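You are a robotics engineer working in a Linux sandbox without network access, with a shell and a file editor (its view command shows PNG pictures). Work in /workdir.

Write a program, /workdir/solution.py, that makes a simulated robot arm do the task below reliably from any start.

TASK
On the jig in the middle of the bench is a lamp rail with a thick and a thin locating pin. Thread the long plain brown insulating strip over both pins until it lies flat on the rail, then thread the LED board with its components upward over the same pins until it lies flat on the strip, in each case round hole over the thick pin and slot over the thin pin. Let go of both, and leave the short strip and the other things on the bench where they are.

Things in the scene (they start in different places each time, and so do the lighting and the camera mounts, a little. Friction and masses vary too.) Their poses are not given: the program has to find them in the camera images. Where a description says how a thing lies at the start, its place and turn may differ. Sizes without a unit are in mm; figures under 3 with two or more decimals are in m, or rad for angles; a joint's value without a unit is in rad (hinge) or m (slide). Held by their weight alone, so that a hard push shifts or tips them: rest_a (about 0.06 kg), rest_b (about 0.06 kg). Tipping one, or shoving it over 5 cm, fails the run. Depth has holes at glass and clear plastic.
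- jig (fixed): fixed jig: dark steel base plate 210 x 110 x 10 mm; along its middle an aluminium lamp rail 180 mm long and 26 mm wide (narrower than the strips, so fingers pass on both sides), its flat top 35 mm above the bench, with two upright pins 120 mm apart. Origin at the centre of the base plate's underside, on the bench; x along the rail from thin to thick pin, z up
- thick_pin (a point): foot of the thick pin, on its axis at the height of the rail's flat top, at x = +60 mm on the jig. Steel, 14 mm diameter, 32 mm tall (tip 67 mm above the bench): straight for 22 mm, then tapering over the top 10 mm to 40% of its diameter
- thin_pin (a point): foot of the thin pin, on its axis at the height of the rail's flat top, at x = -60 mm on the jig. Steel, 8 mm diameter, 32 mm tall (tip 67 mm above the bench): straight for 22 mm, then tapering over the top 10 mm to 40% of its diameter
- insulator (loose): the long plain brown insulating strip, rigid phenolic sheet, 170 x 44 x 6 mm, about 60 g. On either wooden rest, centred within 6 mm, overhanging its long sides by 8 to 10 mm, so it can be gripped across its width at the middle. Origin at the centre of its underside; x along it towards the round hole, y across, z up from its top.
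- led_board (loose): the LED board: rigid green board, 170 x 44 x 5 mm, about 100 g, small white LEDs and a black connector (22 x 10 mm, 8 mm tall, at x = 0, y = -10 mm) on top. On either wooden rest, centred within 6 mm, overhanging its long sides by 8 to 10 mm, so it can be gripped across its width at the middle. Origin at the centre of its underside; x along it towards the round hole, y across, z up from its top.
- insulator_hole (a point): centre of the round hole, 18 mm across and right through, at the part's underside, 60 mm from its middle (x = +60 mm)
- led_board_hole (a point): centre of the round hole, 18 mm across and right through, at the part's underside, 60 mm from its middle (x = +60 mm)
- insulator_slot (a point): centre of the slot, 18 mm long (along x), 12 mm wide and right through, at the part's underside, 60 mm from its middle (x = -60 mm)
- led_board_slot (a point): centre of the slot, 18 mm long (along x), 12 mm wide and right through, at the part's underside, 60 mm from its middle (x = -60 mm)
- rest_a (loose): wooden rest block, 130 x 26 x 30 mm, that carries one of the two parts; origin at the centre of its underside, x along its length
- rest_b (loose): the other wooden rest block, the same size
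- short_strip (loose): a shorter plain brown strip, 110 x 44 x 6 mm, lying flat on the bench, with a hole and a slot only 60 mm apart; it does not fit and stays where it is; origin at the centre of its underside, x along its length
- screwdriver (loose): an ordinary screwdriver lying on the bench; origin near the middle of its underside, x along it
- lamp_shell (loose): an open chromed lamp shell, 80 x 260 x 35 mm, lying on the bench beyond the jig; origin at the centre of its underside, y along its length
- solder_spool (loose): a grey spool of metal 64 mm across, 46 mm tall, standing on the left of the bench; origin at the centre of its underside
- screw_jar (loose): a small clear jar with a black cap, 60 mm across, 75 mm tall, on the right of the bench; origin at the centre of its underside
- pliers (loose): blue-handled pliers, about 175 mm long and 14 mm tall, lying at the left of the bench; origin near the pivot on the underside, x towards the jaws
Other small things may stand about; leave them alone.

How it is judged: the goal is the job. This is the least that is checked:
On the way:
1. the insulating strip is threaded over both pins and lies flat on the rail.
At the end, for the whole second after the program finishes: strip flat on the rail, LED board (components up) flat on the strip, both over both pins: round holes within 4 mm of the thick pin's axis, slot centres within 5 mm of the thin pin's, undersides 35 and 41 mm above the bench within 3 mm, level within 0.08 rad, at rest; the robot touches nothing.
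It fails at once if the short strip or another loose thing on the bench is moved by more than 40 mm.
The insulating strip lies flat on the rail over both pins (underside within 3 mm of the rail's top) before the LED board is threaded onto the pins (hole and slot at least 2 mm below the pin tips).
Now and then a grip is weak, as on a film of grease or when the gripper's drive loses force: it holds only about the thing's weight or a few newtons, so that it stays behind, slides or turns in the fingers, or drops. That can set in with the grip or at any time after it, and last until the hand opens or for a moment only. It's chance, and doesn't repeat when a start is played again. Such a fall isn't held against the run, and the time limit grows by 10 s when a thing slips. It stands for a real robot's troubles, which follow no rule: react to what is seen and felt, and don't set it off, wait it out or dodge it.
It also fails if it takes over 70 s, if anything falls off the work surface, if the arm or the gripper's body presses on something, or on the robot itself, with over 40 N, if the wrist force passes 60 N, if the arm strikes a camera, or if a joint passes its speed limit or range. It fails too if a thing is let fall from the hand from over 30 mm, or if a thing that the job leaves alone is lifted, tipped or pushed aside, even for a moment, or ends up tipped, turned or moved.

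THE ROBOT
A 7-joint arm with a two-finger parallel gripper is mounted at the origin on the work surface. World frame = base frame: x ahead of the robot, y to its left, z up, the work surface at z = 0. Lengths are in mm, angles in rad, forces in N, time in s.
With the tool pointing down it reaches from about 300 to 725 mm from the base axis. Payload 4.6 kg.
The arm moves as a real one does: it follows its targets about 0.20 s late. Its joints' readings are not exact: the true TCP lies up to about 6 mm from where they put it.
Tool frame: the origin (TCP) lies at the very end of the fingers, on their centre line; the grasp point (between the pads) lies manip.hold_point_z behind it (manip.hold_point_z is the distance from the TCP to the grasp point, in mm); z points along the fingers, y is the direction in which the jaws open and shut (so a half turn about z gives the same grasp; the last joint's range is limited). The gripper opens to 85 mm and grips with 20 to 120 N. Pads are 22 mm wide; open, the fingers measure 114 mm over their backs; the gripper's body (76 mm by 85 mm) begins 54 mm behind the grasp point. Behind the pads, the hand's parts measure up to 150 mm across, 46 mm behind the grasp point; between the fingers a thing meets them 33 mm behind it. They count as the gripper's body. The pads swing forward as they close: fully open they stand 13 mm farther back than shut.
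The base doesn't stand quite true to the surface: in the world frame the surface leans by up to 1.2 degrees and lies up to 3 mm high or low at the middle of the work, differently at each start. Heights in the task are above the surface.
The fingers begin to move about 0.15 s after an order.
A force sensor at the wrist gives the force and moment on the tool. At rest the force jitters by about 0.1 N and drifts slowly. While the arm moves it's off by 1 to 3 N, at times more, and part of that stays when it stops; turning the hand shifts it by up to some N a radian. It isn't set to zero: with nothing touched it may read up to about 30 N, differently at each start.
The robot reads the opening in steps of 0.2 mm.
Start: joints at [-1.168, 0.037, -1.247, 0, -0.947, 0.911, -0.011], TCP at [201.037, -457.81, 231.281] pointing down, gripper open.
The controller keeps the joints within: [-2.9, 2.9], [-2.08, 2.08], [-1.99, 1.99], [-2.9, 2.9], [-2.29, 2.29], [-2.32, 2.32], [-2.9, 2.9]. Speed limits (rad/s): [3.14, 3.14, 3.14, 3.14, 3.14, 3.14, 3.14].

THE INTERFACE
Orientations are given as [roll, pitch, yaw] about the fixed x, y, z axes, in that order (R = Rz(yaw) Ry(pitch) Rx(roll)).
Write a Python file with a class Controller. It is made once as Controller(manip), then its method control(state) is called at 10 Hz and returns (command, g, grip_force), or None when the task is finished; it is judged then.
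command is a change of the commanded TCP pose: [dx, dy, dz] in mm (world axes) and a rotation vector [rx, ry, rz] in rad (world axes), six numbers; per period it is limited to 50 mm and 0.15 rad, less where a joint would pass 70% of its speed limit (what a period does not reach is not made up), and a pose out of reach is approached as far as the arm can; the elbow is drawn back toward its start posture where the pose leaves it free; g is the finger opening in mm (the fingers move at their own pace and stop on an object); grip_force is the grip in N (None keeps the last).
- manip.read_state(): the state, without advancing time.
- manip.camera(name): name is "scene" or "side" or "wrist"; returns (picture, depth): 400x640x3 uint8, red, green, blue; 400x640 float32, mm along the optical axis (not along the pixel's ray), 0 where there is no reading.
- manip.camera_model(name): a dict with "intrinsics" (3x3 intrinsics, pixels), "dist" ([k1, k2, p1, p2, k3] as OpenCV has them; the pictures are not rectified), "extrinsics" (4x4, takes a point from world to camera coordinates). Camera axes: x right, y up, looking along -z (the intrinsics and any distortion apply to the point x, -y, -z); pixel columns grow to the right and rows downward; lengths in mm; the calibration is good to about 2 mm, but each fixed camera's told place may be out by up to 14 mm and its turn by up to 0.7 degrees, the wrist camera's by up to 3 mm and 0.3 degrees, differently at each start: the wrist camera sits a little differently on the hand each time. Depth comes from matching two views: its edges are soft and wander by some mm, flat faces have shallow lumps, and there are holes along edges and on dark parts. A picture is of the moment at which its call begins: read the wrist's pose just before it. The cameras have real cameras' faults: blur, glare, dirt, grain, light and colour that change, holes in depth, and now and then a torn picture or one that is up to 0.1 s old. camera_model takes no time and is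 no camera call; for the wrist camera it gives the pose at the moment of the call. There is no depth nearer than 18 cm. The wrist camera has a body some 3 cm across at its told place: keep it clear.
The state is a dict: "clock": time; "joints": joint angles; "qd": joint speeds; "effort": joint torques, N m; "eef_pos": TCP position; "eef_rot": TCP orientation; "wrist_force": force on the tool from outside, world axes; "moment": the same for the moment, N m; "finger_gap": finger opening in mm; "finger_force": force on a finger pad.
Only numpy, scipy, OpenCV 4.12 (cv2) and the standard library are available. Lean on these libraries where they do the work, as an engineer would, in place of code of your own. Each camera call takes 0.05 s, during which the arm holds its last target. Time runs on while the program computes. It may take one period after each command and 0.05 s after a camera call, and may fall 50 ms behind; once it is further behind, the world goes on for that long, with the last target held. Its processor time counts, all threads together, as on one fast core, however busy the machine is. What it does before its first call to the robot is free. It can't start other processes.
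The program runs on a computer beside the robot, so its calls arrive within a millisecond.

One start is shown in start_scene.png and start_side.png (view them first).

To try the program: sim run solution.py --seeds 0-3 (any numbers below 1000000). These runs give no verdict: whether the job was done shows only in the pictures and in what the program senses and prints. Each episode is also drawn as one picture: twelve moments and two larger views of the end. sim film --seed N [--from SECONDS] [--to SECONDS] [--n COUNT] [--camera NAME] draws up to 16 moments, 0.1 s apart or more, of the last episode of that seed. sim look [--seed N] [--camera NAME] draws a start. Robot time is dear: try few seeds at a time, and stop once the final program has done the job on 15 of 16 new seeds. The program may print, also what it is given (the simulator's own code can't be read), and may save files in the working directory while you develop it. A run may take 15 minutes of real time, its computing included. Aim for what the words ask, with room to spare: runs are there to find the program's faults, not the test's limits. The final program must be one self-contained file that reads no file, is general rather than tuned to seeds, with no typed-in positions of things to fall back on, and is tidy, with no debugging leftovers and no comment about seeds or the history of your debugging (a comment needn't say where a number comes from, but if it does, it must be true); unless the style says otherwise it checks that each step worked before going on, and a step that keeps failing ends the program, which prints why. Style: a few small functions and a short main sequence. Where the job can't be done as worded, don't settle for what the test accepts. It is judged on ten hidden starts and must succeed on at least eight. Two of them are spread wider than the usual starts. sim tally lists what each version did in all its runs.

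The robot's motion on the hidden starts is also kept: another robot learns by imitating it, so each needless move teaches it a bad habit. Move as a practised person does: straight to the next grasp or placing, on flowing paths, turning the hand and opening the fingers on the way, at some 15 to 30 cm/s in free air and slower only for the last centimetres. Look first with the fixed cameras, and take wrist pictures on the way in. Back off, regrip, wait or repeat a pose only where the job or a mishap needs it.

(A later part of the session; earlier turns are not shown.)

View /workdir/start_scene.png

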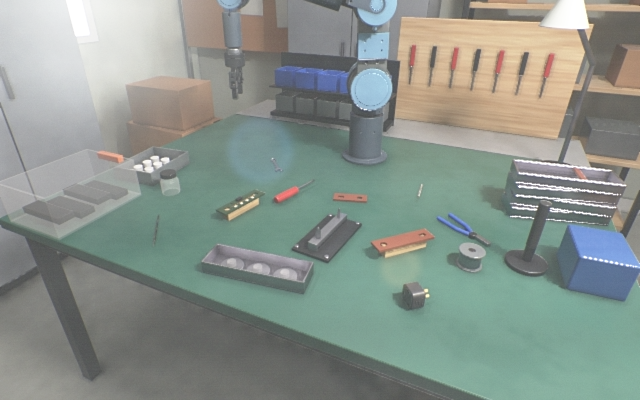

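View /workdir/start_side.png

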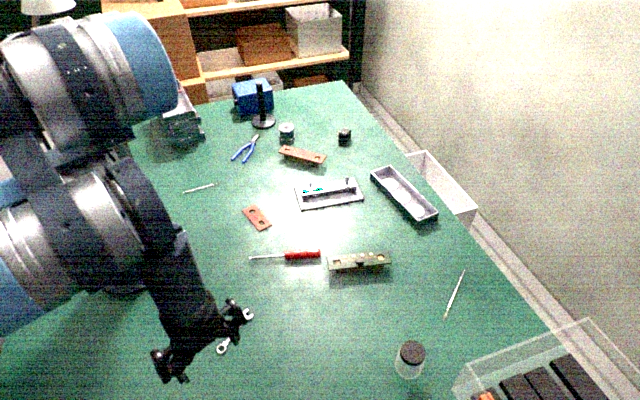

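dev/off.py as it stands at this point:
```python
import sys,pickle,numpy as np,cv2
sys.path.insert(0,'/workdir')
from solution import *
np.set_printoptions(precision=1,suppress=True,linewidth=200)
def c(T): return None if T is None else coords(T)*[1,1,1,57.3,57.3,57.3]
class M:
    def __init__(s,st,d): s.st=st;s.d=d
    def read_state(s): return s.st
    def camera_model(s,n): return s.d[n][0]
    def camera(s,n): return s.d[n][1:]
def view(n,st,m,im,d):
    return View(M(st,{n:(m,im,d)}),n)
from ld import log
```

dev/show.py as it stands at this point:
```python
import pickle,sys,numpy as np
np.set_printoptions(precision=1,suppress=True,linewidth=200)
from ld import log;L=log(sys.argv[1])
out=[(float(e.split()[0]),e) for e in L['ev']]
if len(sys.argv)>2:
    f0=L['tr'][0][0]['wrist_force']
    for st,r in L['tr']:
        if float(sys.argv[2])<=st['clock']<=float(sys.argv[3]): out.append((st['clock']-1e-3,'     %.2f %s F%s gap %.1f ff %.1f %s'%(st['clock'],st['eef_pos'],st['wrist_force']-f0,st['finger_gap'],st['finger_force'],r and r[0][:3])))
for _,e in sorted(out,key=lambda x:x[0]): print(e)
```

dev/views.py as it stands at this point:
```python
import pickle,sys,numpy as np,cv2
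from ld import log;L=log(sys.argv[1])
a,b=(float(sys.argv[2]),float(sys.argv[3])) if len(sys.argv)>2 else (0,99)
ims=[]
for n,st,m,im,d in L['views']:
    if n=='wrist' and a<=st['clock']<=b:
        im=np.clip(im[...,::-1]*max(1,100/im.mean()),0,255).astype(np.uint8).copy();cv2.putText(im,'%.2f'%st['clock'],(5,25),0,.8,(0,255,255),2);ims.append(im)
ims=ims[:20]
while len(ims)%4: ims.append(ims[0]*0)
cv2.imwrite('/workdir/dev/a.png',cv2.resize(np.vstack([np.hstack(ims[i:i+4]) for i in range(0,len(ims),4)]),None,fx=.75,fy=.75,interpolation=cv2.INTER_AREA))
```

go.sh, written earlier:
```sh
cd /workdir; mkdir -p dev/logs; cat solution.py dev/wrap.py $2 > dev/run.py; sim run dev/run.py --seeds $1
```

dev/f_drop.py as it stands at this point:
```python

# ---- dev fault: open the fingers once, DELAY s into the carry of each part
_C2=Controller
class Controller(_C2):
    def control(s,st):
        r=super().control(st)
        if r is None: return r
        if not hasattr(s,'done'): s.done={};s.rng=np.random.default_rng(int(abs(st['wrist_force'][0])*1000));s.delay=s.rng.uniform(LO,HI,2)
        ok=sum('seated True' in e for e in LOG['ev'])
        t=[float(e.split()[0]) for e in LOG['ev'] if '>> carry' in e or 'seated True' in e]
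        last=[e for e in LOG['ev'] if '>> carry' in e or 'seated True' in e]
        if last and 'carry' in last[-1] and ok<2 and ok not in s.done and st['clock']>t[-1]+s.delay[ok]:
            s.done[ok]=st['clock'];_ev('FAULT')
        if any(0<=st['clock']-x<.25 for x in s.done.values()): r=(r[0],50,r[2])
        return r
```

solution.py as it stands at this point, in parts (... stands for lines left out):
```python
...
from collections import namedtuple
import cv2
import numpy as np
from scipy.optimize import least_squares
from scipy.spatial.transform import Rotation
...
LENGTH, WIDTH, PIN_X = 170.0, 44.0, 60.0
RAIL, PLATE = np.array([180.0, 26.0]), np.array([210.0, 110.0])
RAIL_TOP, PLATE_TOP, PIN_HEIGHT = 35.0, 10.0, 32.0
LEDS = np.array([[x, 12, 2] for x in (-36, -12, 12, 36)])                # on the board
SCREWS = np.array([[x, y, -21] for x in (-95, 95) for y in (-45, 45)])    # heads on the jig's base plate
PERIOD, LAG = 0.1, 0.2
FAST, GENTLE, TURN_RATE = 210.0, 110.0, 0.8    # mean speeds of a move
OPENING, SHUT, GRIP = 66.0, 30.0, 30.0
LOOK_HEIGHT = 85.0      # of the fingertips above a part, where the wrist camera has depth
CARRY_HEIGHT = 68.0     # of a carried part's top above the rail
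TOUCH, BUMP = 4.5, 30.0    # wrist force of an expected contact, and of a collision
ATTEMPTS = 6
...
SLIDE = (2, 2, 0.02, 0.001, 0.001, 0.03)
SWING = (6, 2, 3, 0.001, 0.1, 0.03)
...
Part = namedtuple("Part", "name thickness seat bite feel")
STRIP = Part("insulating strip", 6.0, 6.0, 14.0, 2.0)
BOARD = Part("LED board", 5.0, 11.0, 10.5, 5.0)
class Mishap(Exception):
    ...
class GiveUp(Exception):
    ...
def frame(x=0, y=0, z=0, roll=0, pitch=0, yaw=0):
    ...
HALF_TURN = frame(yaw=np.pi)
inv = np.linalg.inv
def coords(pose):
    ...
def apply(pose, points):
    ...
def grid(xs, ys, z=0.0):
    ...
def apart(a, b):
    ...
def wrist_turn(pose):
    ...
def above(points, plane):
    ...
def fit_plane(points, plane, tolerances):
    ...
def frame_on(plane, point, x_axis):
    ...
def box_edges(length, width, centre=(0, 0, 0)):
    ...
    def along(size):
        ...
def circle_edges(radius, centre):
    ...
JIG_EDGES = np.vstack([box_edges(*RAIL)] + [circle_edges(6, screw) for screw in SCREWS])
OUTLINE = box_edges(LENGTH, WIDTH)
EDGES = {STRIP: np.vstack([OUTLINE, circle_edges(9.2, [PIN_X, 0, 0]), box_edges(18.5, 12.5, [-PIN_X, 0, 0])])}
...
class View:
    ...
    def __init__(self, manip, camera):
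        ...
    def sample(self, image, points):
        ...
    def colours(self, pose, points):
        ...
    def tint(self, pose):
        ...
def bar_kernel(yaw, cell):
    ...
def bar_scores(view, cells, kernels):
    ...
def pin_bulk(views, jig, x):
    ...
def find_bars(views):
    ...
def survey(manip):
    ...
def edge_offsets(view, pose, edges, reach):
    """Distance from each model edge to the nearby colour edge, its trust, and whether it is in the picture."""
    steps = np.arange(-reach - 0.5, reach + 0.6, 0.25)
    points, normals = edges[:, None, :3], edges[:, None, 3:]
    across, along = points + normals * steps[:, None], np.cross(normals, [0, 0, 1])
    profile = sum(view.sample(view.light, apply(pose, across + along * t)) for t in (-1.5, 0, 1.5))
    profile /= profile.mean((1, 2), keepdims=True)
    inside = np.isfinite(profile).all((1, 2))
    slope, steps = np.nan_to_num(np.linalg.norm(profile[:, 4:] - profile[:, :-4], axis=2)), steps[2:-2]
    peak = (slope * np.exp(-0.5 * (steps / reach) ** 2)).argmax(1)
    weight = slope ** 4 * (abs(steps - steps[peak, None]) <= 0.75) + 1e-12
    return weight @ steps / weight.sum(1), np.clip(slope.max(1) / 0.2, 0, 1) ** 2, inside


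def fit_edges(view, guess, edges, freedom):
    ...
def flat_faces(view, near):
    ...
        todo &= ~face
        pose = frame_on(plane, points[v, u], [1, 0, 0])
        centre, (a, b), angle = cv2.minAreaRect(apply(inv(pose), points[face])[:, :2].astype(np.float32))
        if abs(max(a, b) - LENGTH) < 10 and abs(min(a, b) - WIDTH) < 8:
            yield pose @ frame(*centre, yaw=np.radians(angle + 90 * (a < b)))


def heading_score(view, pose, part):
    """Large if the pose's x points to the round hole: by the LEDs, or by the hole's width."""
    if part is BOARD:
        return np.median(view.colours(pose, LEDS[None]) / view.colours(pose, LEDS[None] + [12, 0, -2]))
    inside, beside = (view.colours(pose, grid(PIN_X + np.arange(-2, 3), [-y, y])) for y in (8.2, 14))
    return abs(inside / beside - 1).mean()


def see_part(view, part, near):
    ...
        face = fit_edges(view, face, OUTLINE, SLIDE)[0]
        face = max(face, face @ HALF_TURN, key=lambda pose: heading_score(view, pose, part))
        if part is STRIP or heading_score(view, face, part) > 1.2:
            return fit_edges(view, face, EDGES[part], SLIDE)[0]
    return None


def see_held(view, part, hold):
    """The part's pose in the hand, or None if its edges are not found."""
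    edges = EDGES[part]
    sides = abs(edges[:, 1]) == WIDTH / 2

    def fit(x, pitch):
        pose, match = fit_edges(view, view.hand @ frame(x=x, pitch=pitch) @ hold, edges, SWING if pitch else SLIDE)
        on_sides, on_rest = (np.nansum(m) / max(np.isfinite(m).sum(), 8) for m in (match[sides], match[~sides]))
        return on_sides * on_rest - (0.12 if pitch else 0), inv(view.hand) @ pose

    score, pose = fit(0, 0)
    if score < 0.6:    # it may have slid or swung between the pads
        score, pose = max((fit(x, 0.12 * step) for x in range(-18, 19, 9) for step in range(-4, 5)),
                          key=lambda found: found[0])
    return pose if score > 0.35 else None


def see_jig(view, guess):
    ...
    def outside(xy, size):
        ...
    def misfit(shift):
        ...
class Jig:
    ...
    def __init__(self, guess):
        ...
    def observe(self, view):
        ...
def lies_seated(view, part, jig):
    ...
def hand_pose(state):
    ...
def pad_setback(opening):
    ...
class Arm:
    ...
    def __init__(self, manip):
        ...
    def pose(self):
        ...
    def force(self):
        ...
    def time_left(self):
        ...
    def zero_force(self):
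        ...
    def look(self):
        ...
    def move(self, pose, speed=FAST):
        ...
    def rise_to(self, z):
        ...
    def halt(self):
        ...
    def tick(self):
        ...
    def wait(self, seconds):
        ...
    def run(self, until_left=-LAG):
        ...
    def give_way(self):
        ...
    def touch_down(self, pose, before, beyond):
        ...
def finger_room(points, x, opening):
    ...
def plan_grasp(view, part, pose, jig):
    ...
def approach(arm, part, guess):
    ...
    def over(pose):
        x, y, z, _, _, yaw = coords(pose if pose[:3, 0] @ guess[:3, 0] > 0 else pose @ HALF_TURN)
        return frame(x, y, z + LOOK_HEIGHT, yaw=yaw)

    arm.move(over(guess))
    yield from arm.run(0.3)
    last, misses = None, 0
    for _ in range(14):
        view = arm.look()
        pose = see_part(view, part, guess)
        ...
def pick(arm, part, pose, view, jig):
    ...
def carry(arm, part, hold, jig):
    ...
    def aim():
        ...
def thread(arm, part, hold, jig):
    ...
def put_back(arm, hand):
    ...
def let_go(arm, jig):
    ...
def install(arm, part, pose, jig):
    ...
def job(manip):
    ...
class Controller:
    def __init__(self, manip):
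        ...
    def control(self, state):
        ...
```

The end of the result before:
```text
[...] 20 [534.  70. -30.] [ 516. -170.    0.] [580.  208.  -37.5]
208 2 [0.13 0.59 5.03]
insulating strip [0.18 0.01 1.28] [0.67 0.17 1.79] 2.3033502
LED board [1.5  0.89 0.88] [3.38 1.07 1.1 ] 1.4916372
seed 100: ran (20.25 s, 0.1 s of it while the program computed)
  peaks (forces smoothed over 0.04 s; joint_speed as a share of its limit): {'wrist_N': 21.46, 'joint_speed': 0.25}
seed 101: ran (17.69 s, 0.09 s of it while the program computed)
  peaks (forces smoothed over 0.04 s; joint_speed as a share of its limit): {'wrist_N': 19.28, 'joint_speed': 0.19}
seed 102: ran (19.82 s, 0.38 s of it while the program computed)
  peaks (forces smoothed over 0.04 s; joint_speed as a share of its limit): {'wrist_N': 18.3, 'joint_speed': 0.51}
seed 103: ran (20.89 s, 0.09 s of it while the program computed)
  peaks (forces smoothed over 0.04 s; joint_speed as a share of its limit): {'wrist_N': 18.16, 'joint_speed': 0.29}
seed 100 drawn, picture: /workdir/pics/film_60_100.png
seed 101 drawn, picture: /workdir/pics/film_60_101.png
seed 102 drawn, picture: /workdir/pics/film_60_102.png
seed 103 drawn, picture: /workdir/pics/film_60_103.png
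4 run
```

```bash
cd /workdir; python3 - <<'E'
s=open('solution.py').read()
a=s.index('def heading_score');b=s.index('def see_held')
s=s[:a]+'''def led_contrast(view, pose):
    """How much brighter the LEDs' places are than the gaps between them."""
    return np.median(view.colours(pose, LEDS[None]) / view.colours(pose, LEDS[None] + [12, 0, -2]))


def hole_contrast(view, pose):
    """Large if the opening at +x is wider than the slot."""
    inside, beside = (view.colours(pose, grid(PIN_X + np.arange(-2, 3), [-y, y])) for y in (8.2, 14))
    return abs(inside / beside - 1).mean()


def see_part(view, part, near):
    """The part's pose, or None if this picture does not show it whole."""
    for face in flat_faces(view, near):
        face = fit_edges(view, face, OUTLINE, SLIDE)[0]
        both_ways = face, face @ HALF_TURN
        has_leds = max(led_contrast(view, pose) for pose in both_ways) > 1.22
        red, green, _ = view.tint(face)
        if has_leds if part is BOARD else red > green and not has_leds:
            contrast = led_contrast if part is BOARD else hole_contrast
            return fit_edges(view, max(both_ways, key=lambda pose: contrast(view, pose)), EDGES[part], SLIDE)[0]
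    return None


'''+s[b:]
s=s.replace('''        if has_leds if part is BOARD else red > green and not has_leds:
''','''        if part is (BOARD if has_leds else STRIP if red > green else None):
''')
open('solution.py','w').write(s)
E
cd dev; python3 - <<'E'
from off import *
H={STRIP:[],BOARD:[]};D=[];miss=0
for k in range(26):
    L=log(k)
    for e in L['ev']:
        if 'see_part [' in e:
            t=float(e.split()[0]);P=frame(*(np.array(eval(e[e.index('['):e.rindex(']')+1]))/[1,1,1,57.3,57.3,57.3]))
            v=view(*max((x for x in L['views'] if x[1]['clock']<t-.04),key=lambda x:x[1]['clock']));part=BOARD if any('seated True' in x and float(x.split()[0])<t for x in L['ev']) else STRIP
            Q=see_part(v,part,P)
            if Q is None: miss+=1;continue
            D.append(apart(P,Q));H[part].append(max(led_contrast(v,Q),led_contrast(v,Q@HALF_TURN)))
np.set_printoptions(precision=2)
print(len(D),miss,np.percentile(D,[50,95,100]))
for p,h in H.items(): print(p.name,min(h),max(h))
E
cd ..; bash dev/go.sh 102-102; python3 dev/show.py 26 | cut -c1-120; python3 dev/views.py 26
```

View /workdir/dev/a.png

```text
208 2 [0.13 0.59 5.03]
insulating strip 0.9866434 1.05974
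LED board 1.4975731 3.3750796
seed 102: ran (7.49 s, 0.09 s of it while the program computed)
  peaks (forces smoothed over 0.04 s; joint_speed as a share of its limit): {'wrist_N': 0.75, 'joint_speed': 0.41}
  printed:
    log 26
    Stopped: the insulating strip is not in sight, or does not lie face up
    []
seed 102 drawn, picture: /workdir/pics/film_61_102.png
1 run
0.19 survey [[610.0, -32.0, 35.0, 0.0, 0.0, -15.0], [512.0, 342.0, 35.0, 0.0, 0.0, -15.0], [578.0, -188.0, 35.0, 0.0, 0.
0.19 >> approach
2.24 see_part None 16ms
2.49 see_part [580.5, -175.4, 25.7, 0.9, -0.1, 39.6] 13ms
2.74 see_part [579.0, -43.8, 1.2, -0.5, -0.5, 166.5] 11ms
2.99 see_part [578.9, -43.6, 1.3, -0.6, -0.5, 166.4] 11ms
3.24 see_part [580.6, -176.0, 25.8, 0.7, -0.1, 39.9] 20ms
3.49 see_part None 15ms
3.74 see_part [582.2, -176.2, 26.0, 0.8, -0.1, 39.9] 18ms
3.99 see_part None 15ms
4.74 see_part [578.0, -177.7, 25.7, 0.8, -0.1, 39.7] 14ms
4.99 see_part [580.3, -47.1, 1.2, -0.7, -0.6, 160.0] 17ms
5.24 see_part [580.6, -41.8, 1.2, -0.7, -0.6, 163.9] 11ms
5.49 see_part [580.7, -171.1, 20.5, 0.8, -0.1, 38.2] 15ms
5.74 see_part None 11ms
5.99 see_part None 19ms
```

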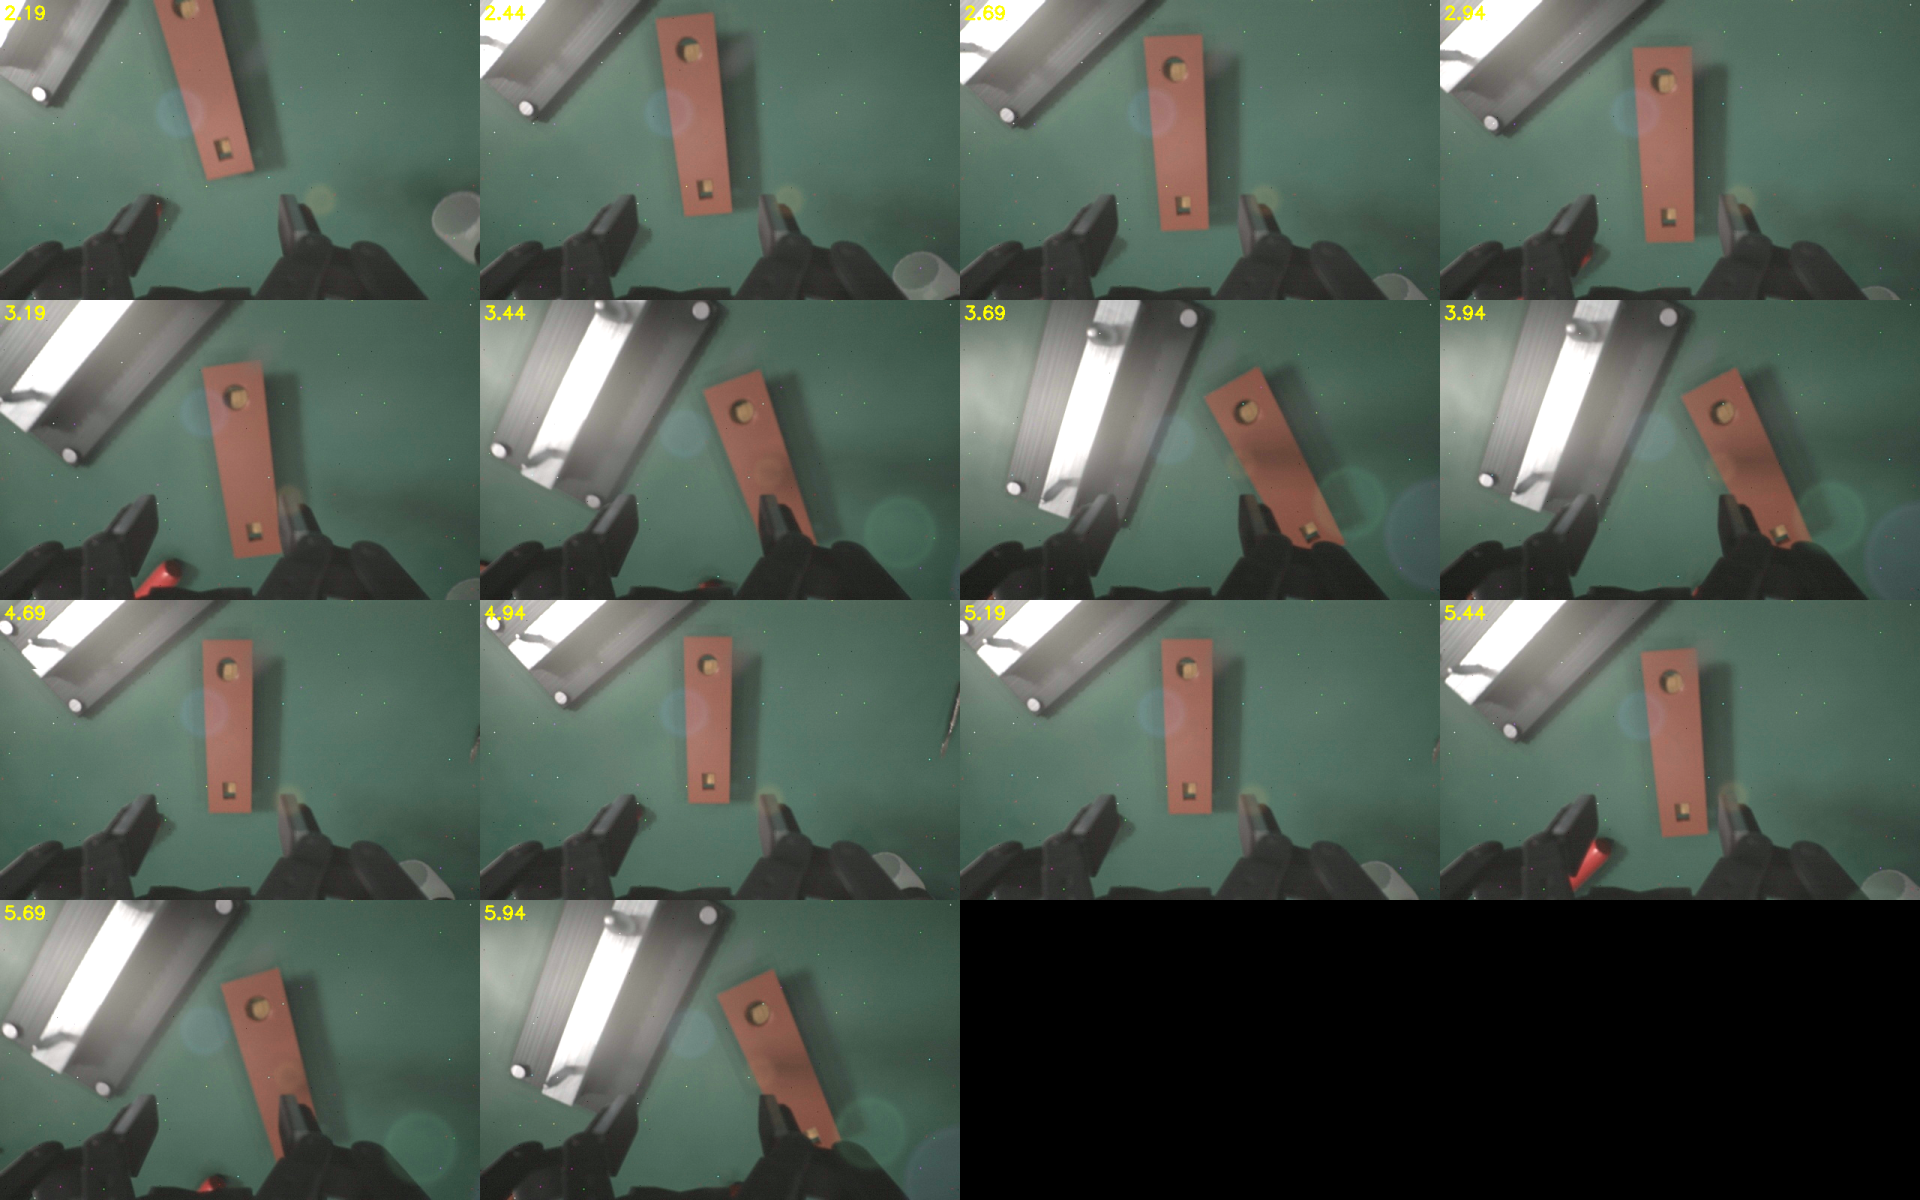

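```bash
cd /workdir; python3 - <<'E'
s=open('solution.py').read()
def rep(a,b):
    global s
    assert s.count(a)==1,a
    s=s.replace(a,b)
rep('''    for face in flat_faces(view, near):
        face = fit_edges(view, face, OUTLINE, SLIDE)[0]
''','''    for face in sorted(flat_faces(view, near), key=lambda face: np.hypot(*(face - near)[:2, 3])):
        face, match = fit_edges(view, face, OUTLINE, SLIDE)
''')
rep('''        if part is (BOARD if has_leds else STRIP if red > green else None):
''','''        looks_like = BOARD if has_leds else STRIP if red > 1.12 * green else None
        if looks_like is part and np.nansum(match) > 0.3 * len(match):
''')
rep("pose = see_part(view, part, guess)","pose = see_part(view, part, guess if last is None else last)")
open('solution.py','w').write(s)
E
cd dev; python3 - <<'E'
from off import *
import time
H={STRIP:[],BOARD:[]};D=[];miss=0;T=[]
for k in range(26):
    L=log(k)
    for e in L['ev']:
        if 'see_part [' in e:
            t=float(e.split()[0]);P=frame(*(np.array(eval(e[e.index('['):e.rindex(']')+1]))/[1,1,1,57.3,57.3,57.3]))
            v=view(*max((x for x in L['views'] if x[1]['clock']<t-.04),key=lambda x:x[1]['clock']));part=BOARD if any('seated True' in x and float(x.split()[0])<t for x in L['ev']) else STRIP
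            t0=time.process_time();Q=see_part(v,part,P);T.append(time.process_time()-t0)
            if Q is None: miss+=1;continue
            D.append(apart(P,Q));H[part].append(np.nansum(fit_edges(v,Q,OUTLINE,SLIDE)[1])/len(OUTLINE))
np.set_printoptions(precision=2)
print(len(D),miss,np.percentile(D,[50,95,100]),max(T))
for p,h in H.items(): print(p.name,np.percentile(h,[0,5,50]))
for x in log(26)['views'][2:]: print(c(see_part(view(*x),STRIP,frame(578,-188,35))))
E
cd ..; bash dev/go.sh 102-102; python3 dev/show.py 27 | cut -c1-120
```

```text
207 3 [0.13 0.6  5.03] 0.027301500999999728
insulating strip [0.55 0.83 1.  ]
LED board [0.35 0.44 0.64]
None
[ 580.48 -175.36   25.69    0.83   -0.1    39.6 ]
[ 580.27 -175.55   25.76    0.88   -0.09   39.6 ]
[ 580.31 -175.66   25.76    0.81   -0.1    39.72]
[ 580.64 -175.92   25.82    0.75   -0.07   39.93]
None
[ 582.17 -176.2    25.99    0.8    -0.08   39.84]
None
[ 577.78 -177.9    25.7     0.84   -0.12   39.69]
[ 580.11 -175.73   25.7     0.82   -0.09   39.53]
[ 580.19 -175.73   25.72    0.73   -0.13   39.56]
[ 580.74 -171.13   20.5     0.8    -0.12   38.25]
None
None
seed 102: ran (19.29 s, 0.44 s of it while the program computed)
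  peaks (forces smoothed over 0.04 s; joint_speed as a share of its limit): {'wrist_N': 22.32, 'joint_speed': 0.51}
  printed:
    log 27
    ['8.96', '17.69']
seed 102 drawn, picture: /workdir/pics/film_62_102.png
1 run
0.19 survey [[610.0, -32.0, 35.0, 0.0, 0.0, -15.0], [512.0, 342.0, 35.0, 0.0, 0.0, -15.0], [578.0, -188.0, 35.0, 0.0, 0.
0.19 >> approach
2.24 see_part None 15ms
2.49 see_part [580.5, -175.4, 25.7, 0.9, -0.1, 39.6] 19ms
2.74 see_part [580.3, -175.6, 25.7, 1.0, -0.1, 39.6] 23ms
2.74 >> pick
2.74 plan_grasp ([580.3, -175.6, 25.7, 1.0, -0.1, 39.6], (66.0, np.float64(32.08660917838312))) 3ms
4.29 see_held [0.1, 1.9, 13.1, 0.0, 0.0, 0.2] 4ms
4.29 hold [0.1, 1.9, 13.1, 0.0, 0.0, 0.2]
4.29 >> carry
5.24 see_jig [603.9, -16.4, 26.5, 0.5, 0.5, -13.0] 23ms
5.24 see_held [0.4, 2.0, 13.1, 0.0, 0.0, 0.3] 3ms
5.49 see_jig [611.1, -11.1, 26.2, 0.5, 0.5, -15.8] 20ms
5.49 see_held [0.4, 2.0, 13.1, 0.0, 0.0, 0.3] 1ms
5.74 see_jig [605.4, -18.4, 26.5, 0.4, 0.5, -13.1] 15ms
5.74 see_held [0.2, 2.2, 13.1, 0.0, 0.0, 0.2] 0ms
5.99 see_jig [606.2, -18.3, 26.6, 0.4, 0.5, -13.8] 15ms
6.11 see_held [0.3, 1.6, 14.8, 0.1, 1.4, 0.4] 113ms
6.36 see_jig [606.0, -19.7, 26.6, 0.4, 0.5, -13.4] 11ms
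6.36 see_held [0.6, 1.6, 14.8, 0.1, 1.4, 0.6] 3ms
6.36 >> thread
6.71 see_jig [606.0, -19.6, 26.6, 0.4, 0.5, -13.4] 11ms
6.71 see_held [0.8, 1.6, 14.8, 0.1, 1.4, 0.5] 2ms
7.81 >> let_go
8.96 see_jig [606.6, -19.5, 26.6, 0.4, 0.5, -13.6] 16ms
8.96 lies_seated True 0ms
8.96 >> approach
10.51 see_part None 15ms
10.76 see_part [515.5, 356.0, 30.6, 0.3, 0.3, -11.1] 23ms
11.01 see_part [515.7, 356.2, 30.7, 0.3, 0.3, -11.5] 23ms
11.01 >> pick
11.01 plan_grasp ([515.7, 356.2, 30.7, 0.3, 0.3, -11.5], (66.0, np.float64(24.056502810706874))) 6ms
12.67 see_held [-0.3, 1.9, 9.8, -0.0, 0.1, 0.0] 138ms
12.67 hold [-0.3, 1.9, 9.8, -0.0, 0.1, 0.0]
12.67 >> carry
14.82 see_jig None 11ms
14.82 see_held [0.1, 2.1, 9.8, -0.0, 0.1, -0.4] 2ms
15.07 see_jig [606.5, -20.3, 26.6, 0.4, 0.5, -13.5] 11ms
15.07 see_held [0.1, 2.1, 9.8, -0.0, 0.1, -0.1] 1ms
15.07 >> thread
15.42 see_jig [606.1, -19.7, 26.6, 0.4, 0.5, -13.4] 7ms
15.54 see_held [0.1, 2.1, 9.8, -0.0, 0.1, -0.2] 132ms
16.54 >> let_go
17.69 see_jig [606.5, -19.4, 26.6, 0.4, 0.5, -13.6] 11ms
17.69 lies_seated True 0ms
```

```bash
cd /workdir; python3 - <<'E'
s=open('solution.py').read()
def rep(a,b):
    global s
    assert s.count(a)==1,a
    s=s.replace(a,b)
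rep('''        looks_like = BOARD if has_leds else STRIP if red > 1.12 * green else None
        if looks_like is part and np.nansum(match) > 0.3 * len(match):
''','''        is_brown_bar = red > 1.12 * green and np.nansum(match) > 0.4 * len(match)
        if part is (BOARD if has_leds else STRIP if is_brown_bar else None):
''')
open('solution.py','w').write(s)
E
cd dev; cat > t9.py <<'E'
from off import *
import solution as S,inspect
src=inspect.getsource(S.edge_offsets);cases=[]
for k in list(range(0,26))+[27]:
    L=log(k);H=None
    for e in L['ev']:
        if 'FAULT' in e or 'let_go' in e: H=None
        if ' hold [' in e: H=frame(*(np.array(eval(e[e.index('['):e.rindex(']')+1]))/[1,1,1,57.3,57.3,57.3]))
        if 'see_held' in e and H is not None:
            t=float(e.split()[0]);v=view(*max((x for x in L['views'] if x[1]['clock']<t-.04),key=lambda x:x[1]['clock']));part=BOARD if any('seated True' in x and float(x.split()[0])<t for x in L['ev']) else STRIP
            H=inv(v.hand)@fit_edges(v,v.hand@H,EDGES[part],SLIDE)[0];cases.append((v,part,H))
np.set_printoptions(precision=2)
for th in (.2,.12,.08):
    exec(src.replace('/ 0.2,','/ %s,'%th),S.__dict__)
    for p in (STRIP,BOARD):
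        o=[]
        for D in (frame(),frame(x=9),frame(x=-15),frame(pitch=.24)):
            sc=[]
            for v,part,H in cases:
                if part is p:
                    m=S.fit_edges(v,v.hand@D@H,EDGES[p],SLIDE)[1];sd=abs(EDGES[p][:,1])==22;sc.append(np.nanmean(m[sd])*np.nanmean(m[~sd]))
            o.append(np.percentile(sc,[0,5,50] if not o else [50,95]))
        print(th,p.name[:3],*o)
E
python3 t9.py
```

```text
0.2 ins [0.61 0.69 0.86] [0.23 0.47] [0.28 0.42] [0.37 0.49]
0.2 LED [0.54 0.71 0.82] [0.31 0.49] [0.36 0.47] [0.31 0.46]
0.12 ins [0.62 0.69 0.85] [0.33 0.55] [0.34 0.56] [0.4 0.5]
0.12 LED [0.66 0.72 0.82] [0.4  0.56] [0.45 0.56] [0.37 0.49]
0.08 ins [0.62 0.69 0.86] [0.41 0.62] [0.42 0.68] [0.41 0.52]
0.08 LED [0.71 0.74 0.82] [0.49 0.64] [0.51 0.68] [0.39 0.53]
```

```bash
cd /workdir; sed -i 's|slope.max(1) / 0.2,|slope.max(1) / 0.15,|; s/if score < 0.6: /if score < 0.56: /' solution.py; sim run solution.py --seeds 200-207
```

```text
seed 200: ran (23.23 s, 0.08 s of it while the program computed)
  peaks (forces smoothed over 0.04 s; joint_speed as a share of its limit): {'wrist_N': 17.25, 'joint_speed': 0.24}
  printed:
    insulating strip: it slipped out of the fingers
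seed 201: ran (24.45 s, 0.1 s of it while the program computed)
  peaks (forces smoothed over 0.04 s; joint_speed as a share of its limit): {'wrist_N': 16.19, 'joint_speed': 0.31}
  printed:
    LED board: it slipped out of the fingers
seed 202: ran (18.9 s, 0.1 s of it while the program computed)
  peaks (forces smoothed over 0.04 s; joint_speed as a share of its limit): {'wrist_N': 18.8, 'joint_speed': 0.28}
seed 203: ran (19.7 s, 0.1 s of it while the program computed)
  peaks (forces smoothed over 0.04 s; joint_speed as a share of its limit): {'wrist_N': 20.46, 'joint_speed': 0.29}
seed 204: ran (20.24 s, 0.09 s of it while the program computed)
  peaks (forces smoothed over 0.04 s; joint_speed as a share of its limit): {'wrist_N': 19.2, 'joint_speed': 0.29}
seed 205: ran (19.5 s, 0.1 s of it while the program computed)
  peaks (forces smoothed over 0.04 s; joint_speed as a share of its limit): {'wrist_N': 19.63, 'joint_speed': 0.43}
seed 206: ran (17.43 s, 0.08 s of it while the program computed)
  peaks (forces smoothed over 0.04 s; joint_speed as a share of its limit): {'wrist_N': 18.42, 'joint_speed': 0.48}
seed 207: ran (17.93 s, 0.08 s of it while the program computed)
  peaks (forces smoothed over 0.04 s; joint_speed as a share of its limit): {'wrist_N': 18.89, 'joint_speed': 0.17}
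seed 200 drawn, picture: /workdir/pics/film_70_200.png
seed 201 drawn, picture: /workdir/pics/film_70_201.png
seed 202 drawn, picture: /workdir/pics/film_70_202.png
seed 203 drawn, picture: /workdir/pics/film_70_203.png
seed 204 drawn, picture: /workdir/pics/film_70_204.png
seed 205 drawn, picture: /workdir/pics/film_70_205.png
seed 206 drawn, picture: /workdir/pics/film_70_206.png
seed 207 drawn, picture: /workdir/pics/film_70_207.png
8 run
```

```bash
cd /workdir; sim run solution.py --seeds 208-215 | grep -v drawn; sim tally | tail -2; python3 - <<'E'
import cv2,glob,numpy as np
ims=[]
for s in range(200,216):
    im=cv2.imread(sorted(glob.glob(f'pics/film_*_{s}.png'))[-1])[675:,:];im=cv2.resize(np.hstack([im[:,150:450],im[:,640:1140]]),None,fx=.6,fy=.6,interpolation=cv2.INTER_AREA);cv2.putText(im,str(s),(5,20),0,.7,(0,255,255),2);ims.append(im)
cv2.imwrite('dev/a.png',np.vstack([np.hstack(ims[i:i+4]) for i in range(0,16,4)]))
E
```

View /workdir/dev/a.png

View /workdir/pics/film_70_201.png

```text
seed 208: ran (18.49 s, 0.09 s of it while the program computed)
  peaks (forces smoothed over 0.04 s; joint_speed as a share of its limit): {'wrist_N': 18.79, 'joint_speed': 0.3}
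seed 209: ran (18.49 s, 0.09 s of it while the program computed)
  peaks (forces smoothed over 0.04 s; joint_speed as a share of its limit): {'wrist_N': 16.28, 'joint_speed': 0.48}
seed 210: ran (17.9 s, 0.1 s of it while the program computed)
  peaks (forces smoothed over 0.04 s; joint_speed as a share of its limit): {'wrist_N': 19.32, 'joint_speed': 0.22}
seed 211: ran (19.99 s, 0.09 s of it while the program computed)
  peaks (forces smoothed over 0.04 s; joint_speed as a share of its limit): {'wrist_N': 23.68, 'joint_speed': 0.27}
seed 212: ran (18.49 s, 0.09 s of it while the program computed)
  peaks (forces smoothed over 0.04 s; joint_speed as a share of its limit): {'wrist_N': 21.96, 'joint_speed': 0.21}
seed 213: ran (20.3 s, 0.1 s of it while the program computed)
  peaks (forces smoothed over 0.04 s; joint_speed as a share of its limit): {'wrist_N': 18.09, 'joint_speed': 0.37}
seed 214: ran (19.74 s, 0.09 s of it while the program computed)
  peaks (forces smoothed over 0.04 s; joint_speed as a share of its limit): {'wrist_N': 18.25, 'joint_speed': 0.39}
seed 215: ran (18.93 s, 0.08 s of it while the program computed)
  peaks (forces smoothed over 0.04 s; joint_speed as a share of its limit): {'wrist_N': 17.56, 'joint_speed': 0.27}
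8 run
version 14, dev/run.py: 1 runs, on seeds 102; peak wrist force 22 N, highest fall 0 mm, largest shift of a thing to be left alone 0 mm
version 15, solution.py as it stands: 16 runs, on seeds 200-215; peak wrist force 24 N, highest fall 1 mm, largest shift of a thing to be left alone 0 mm
```

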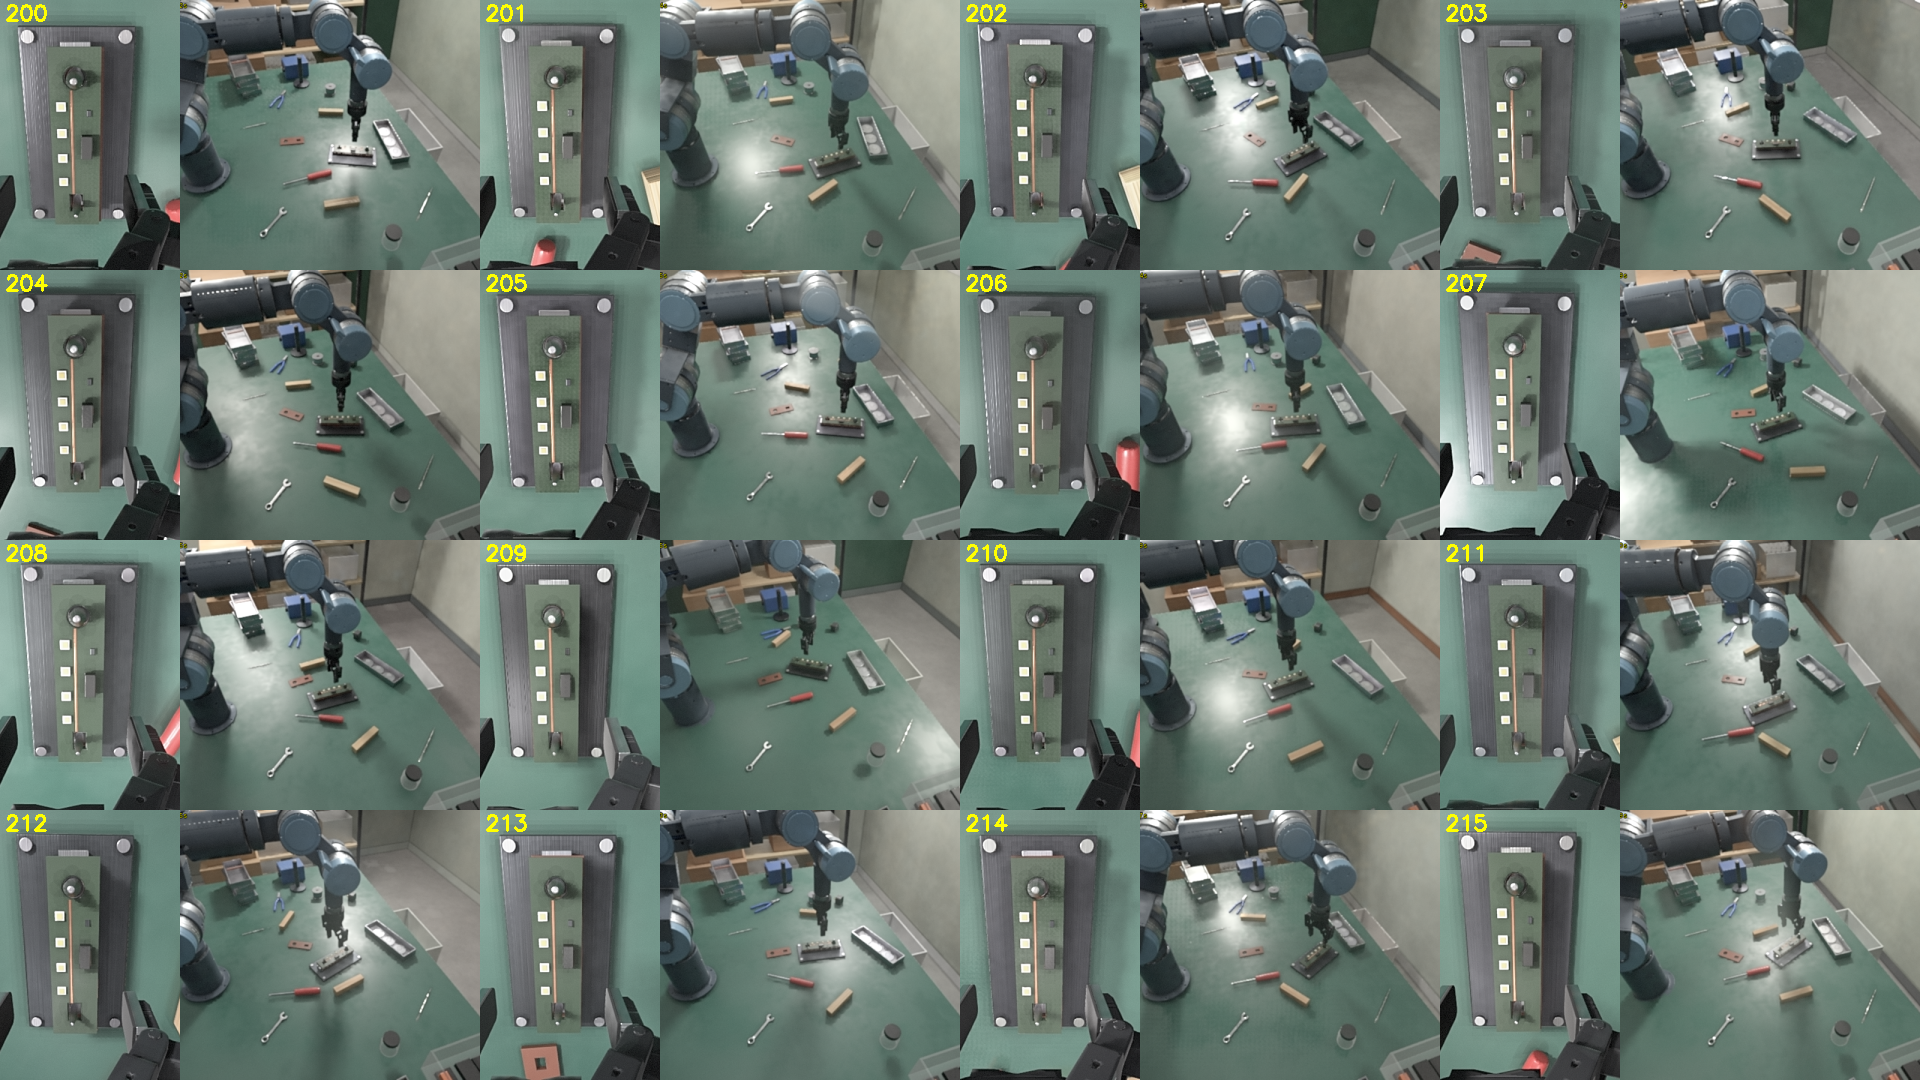

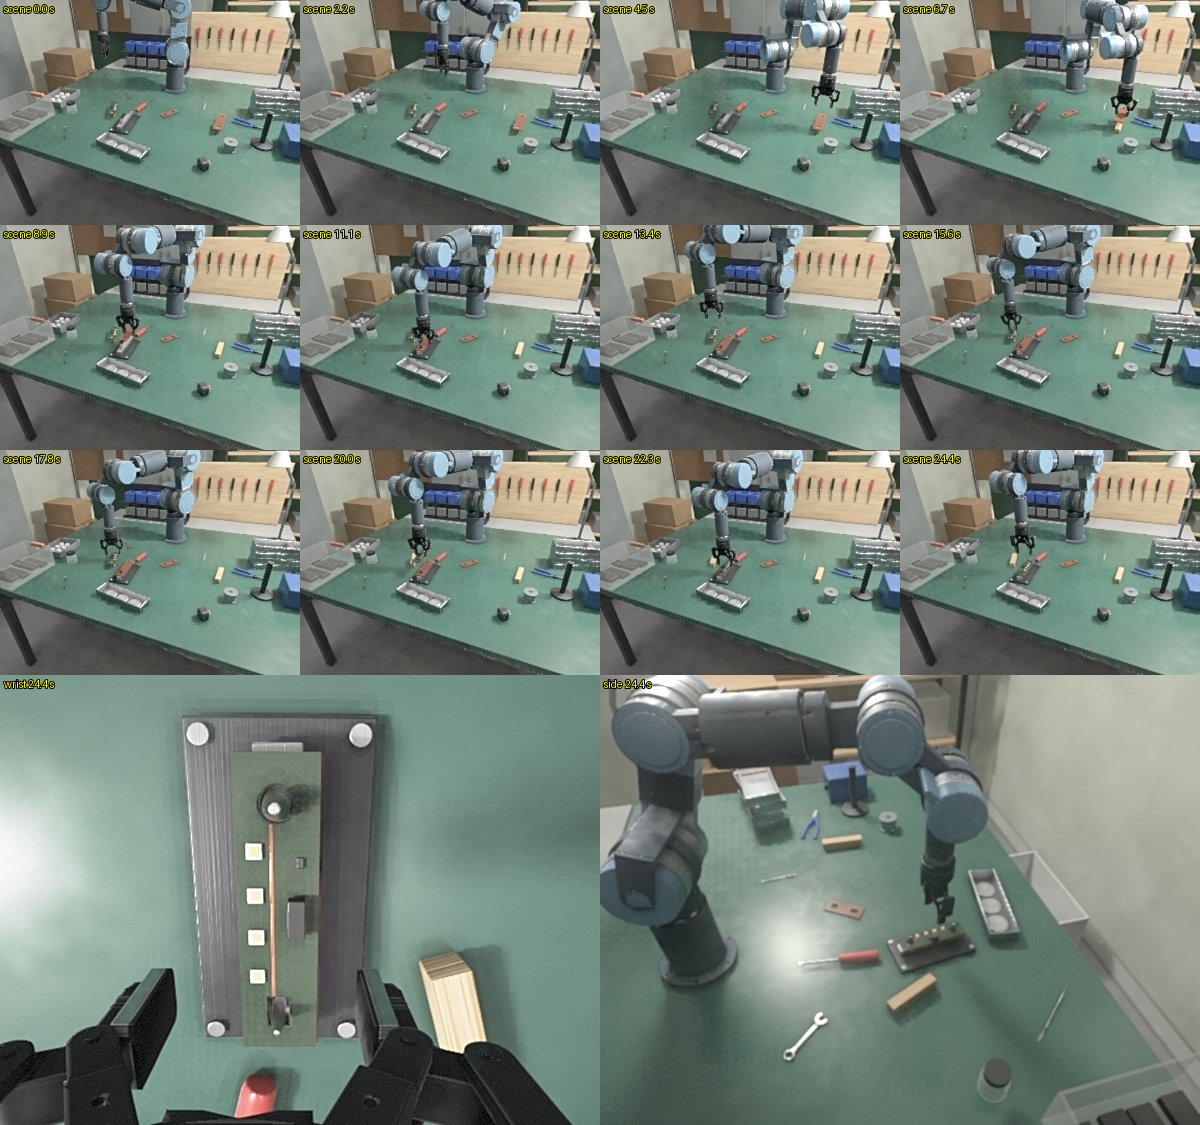

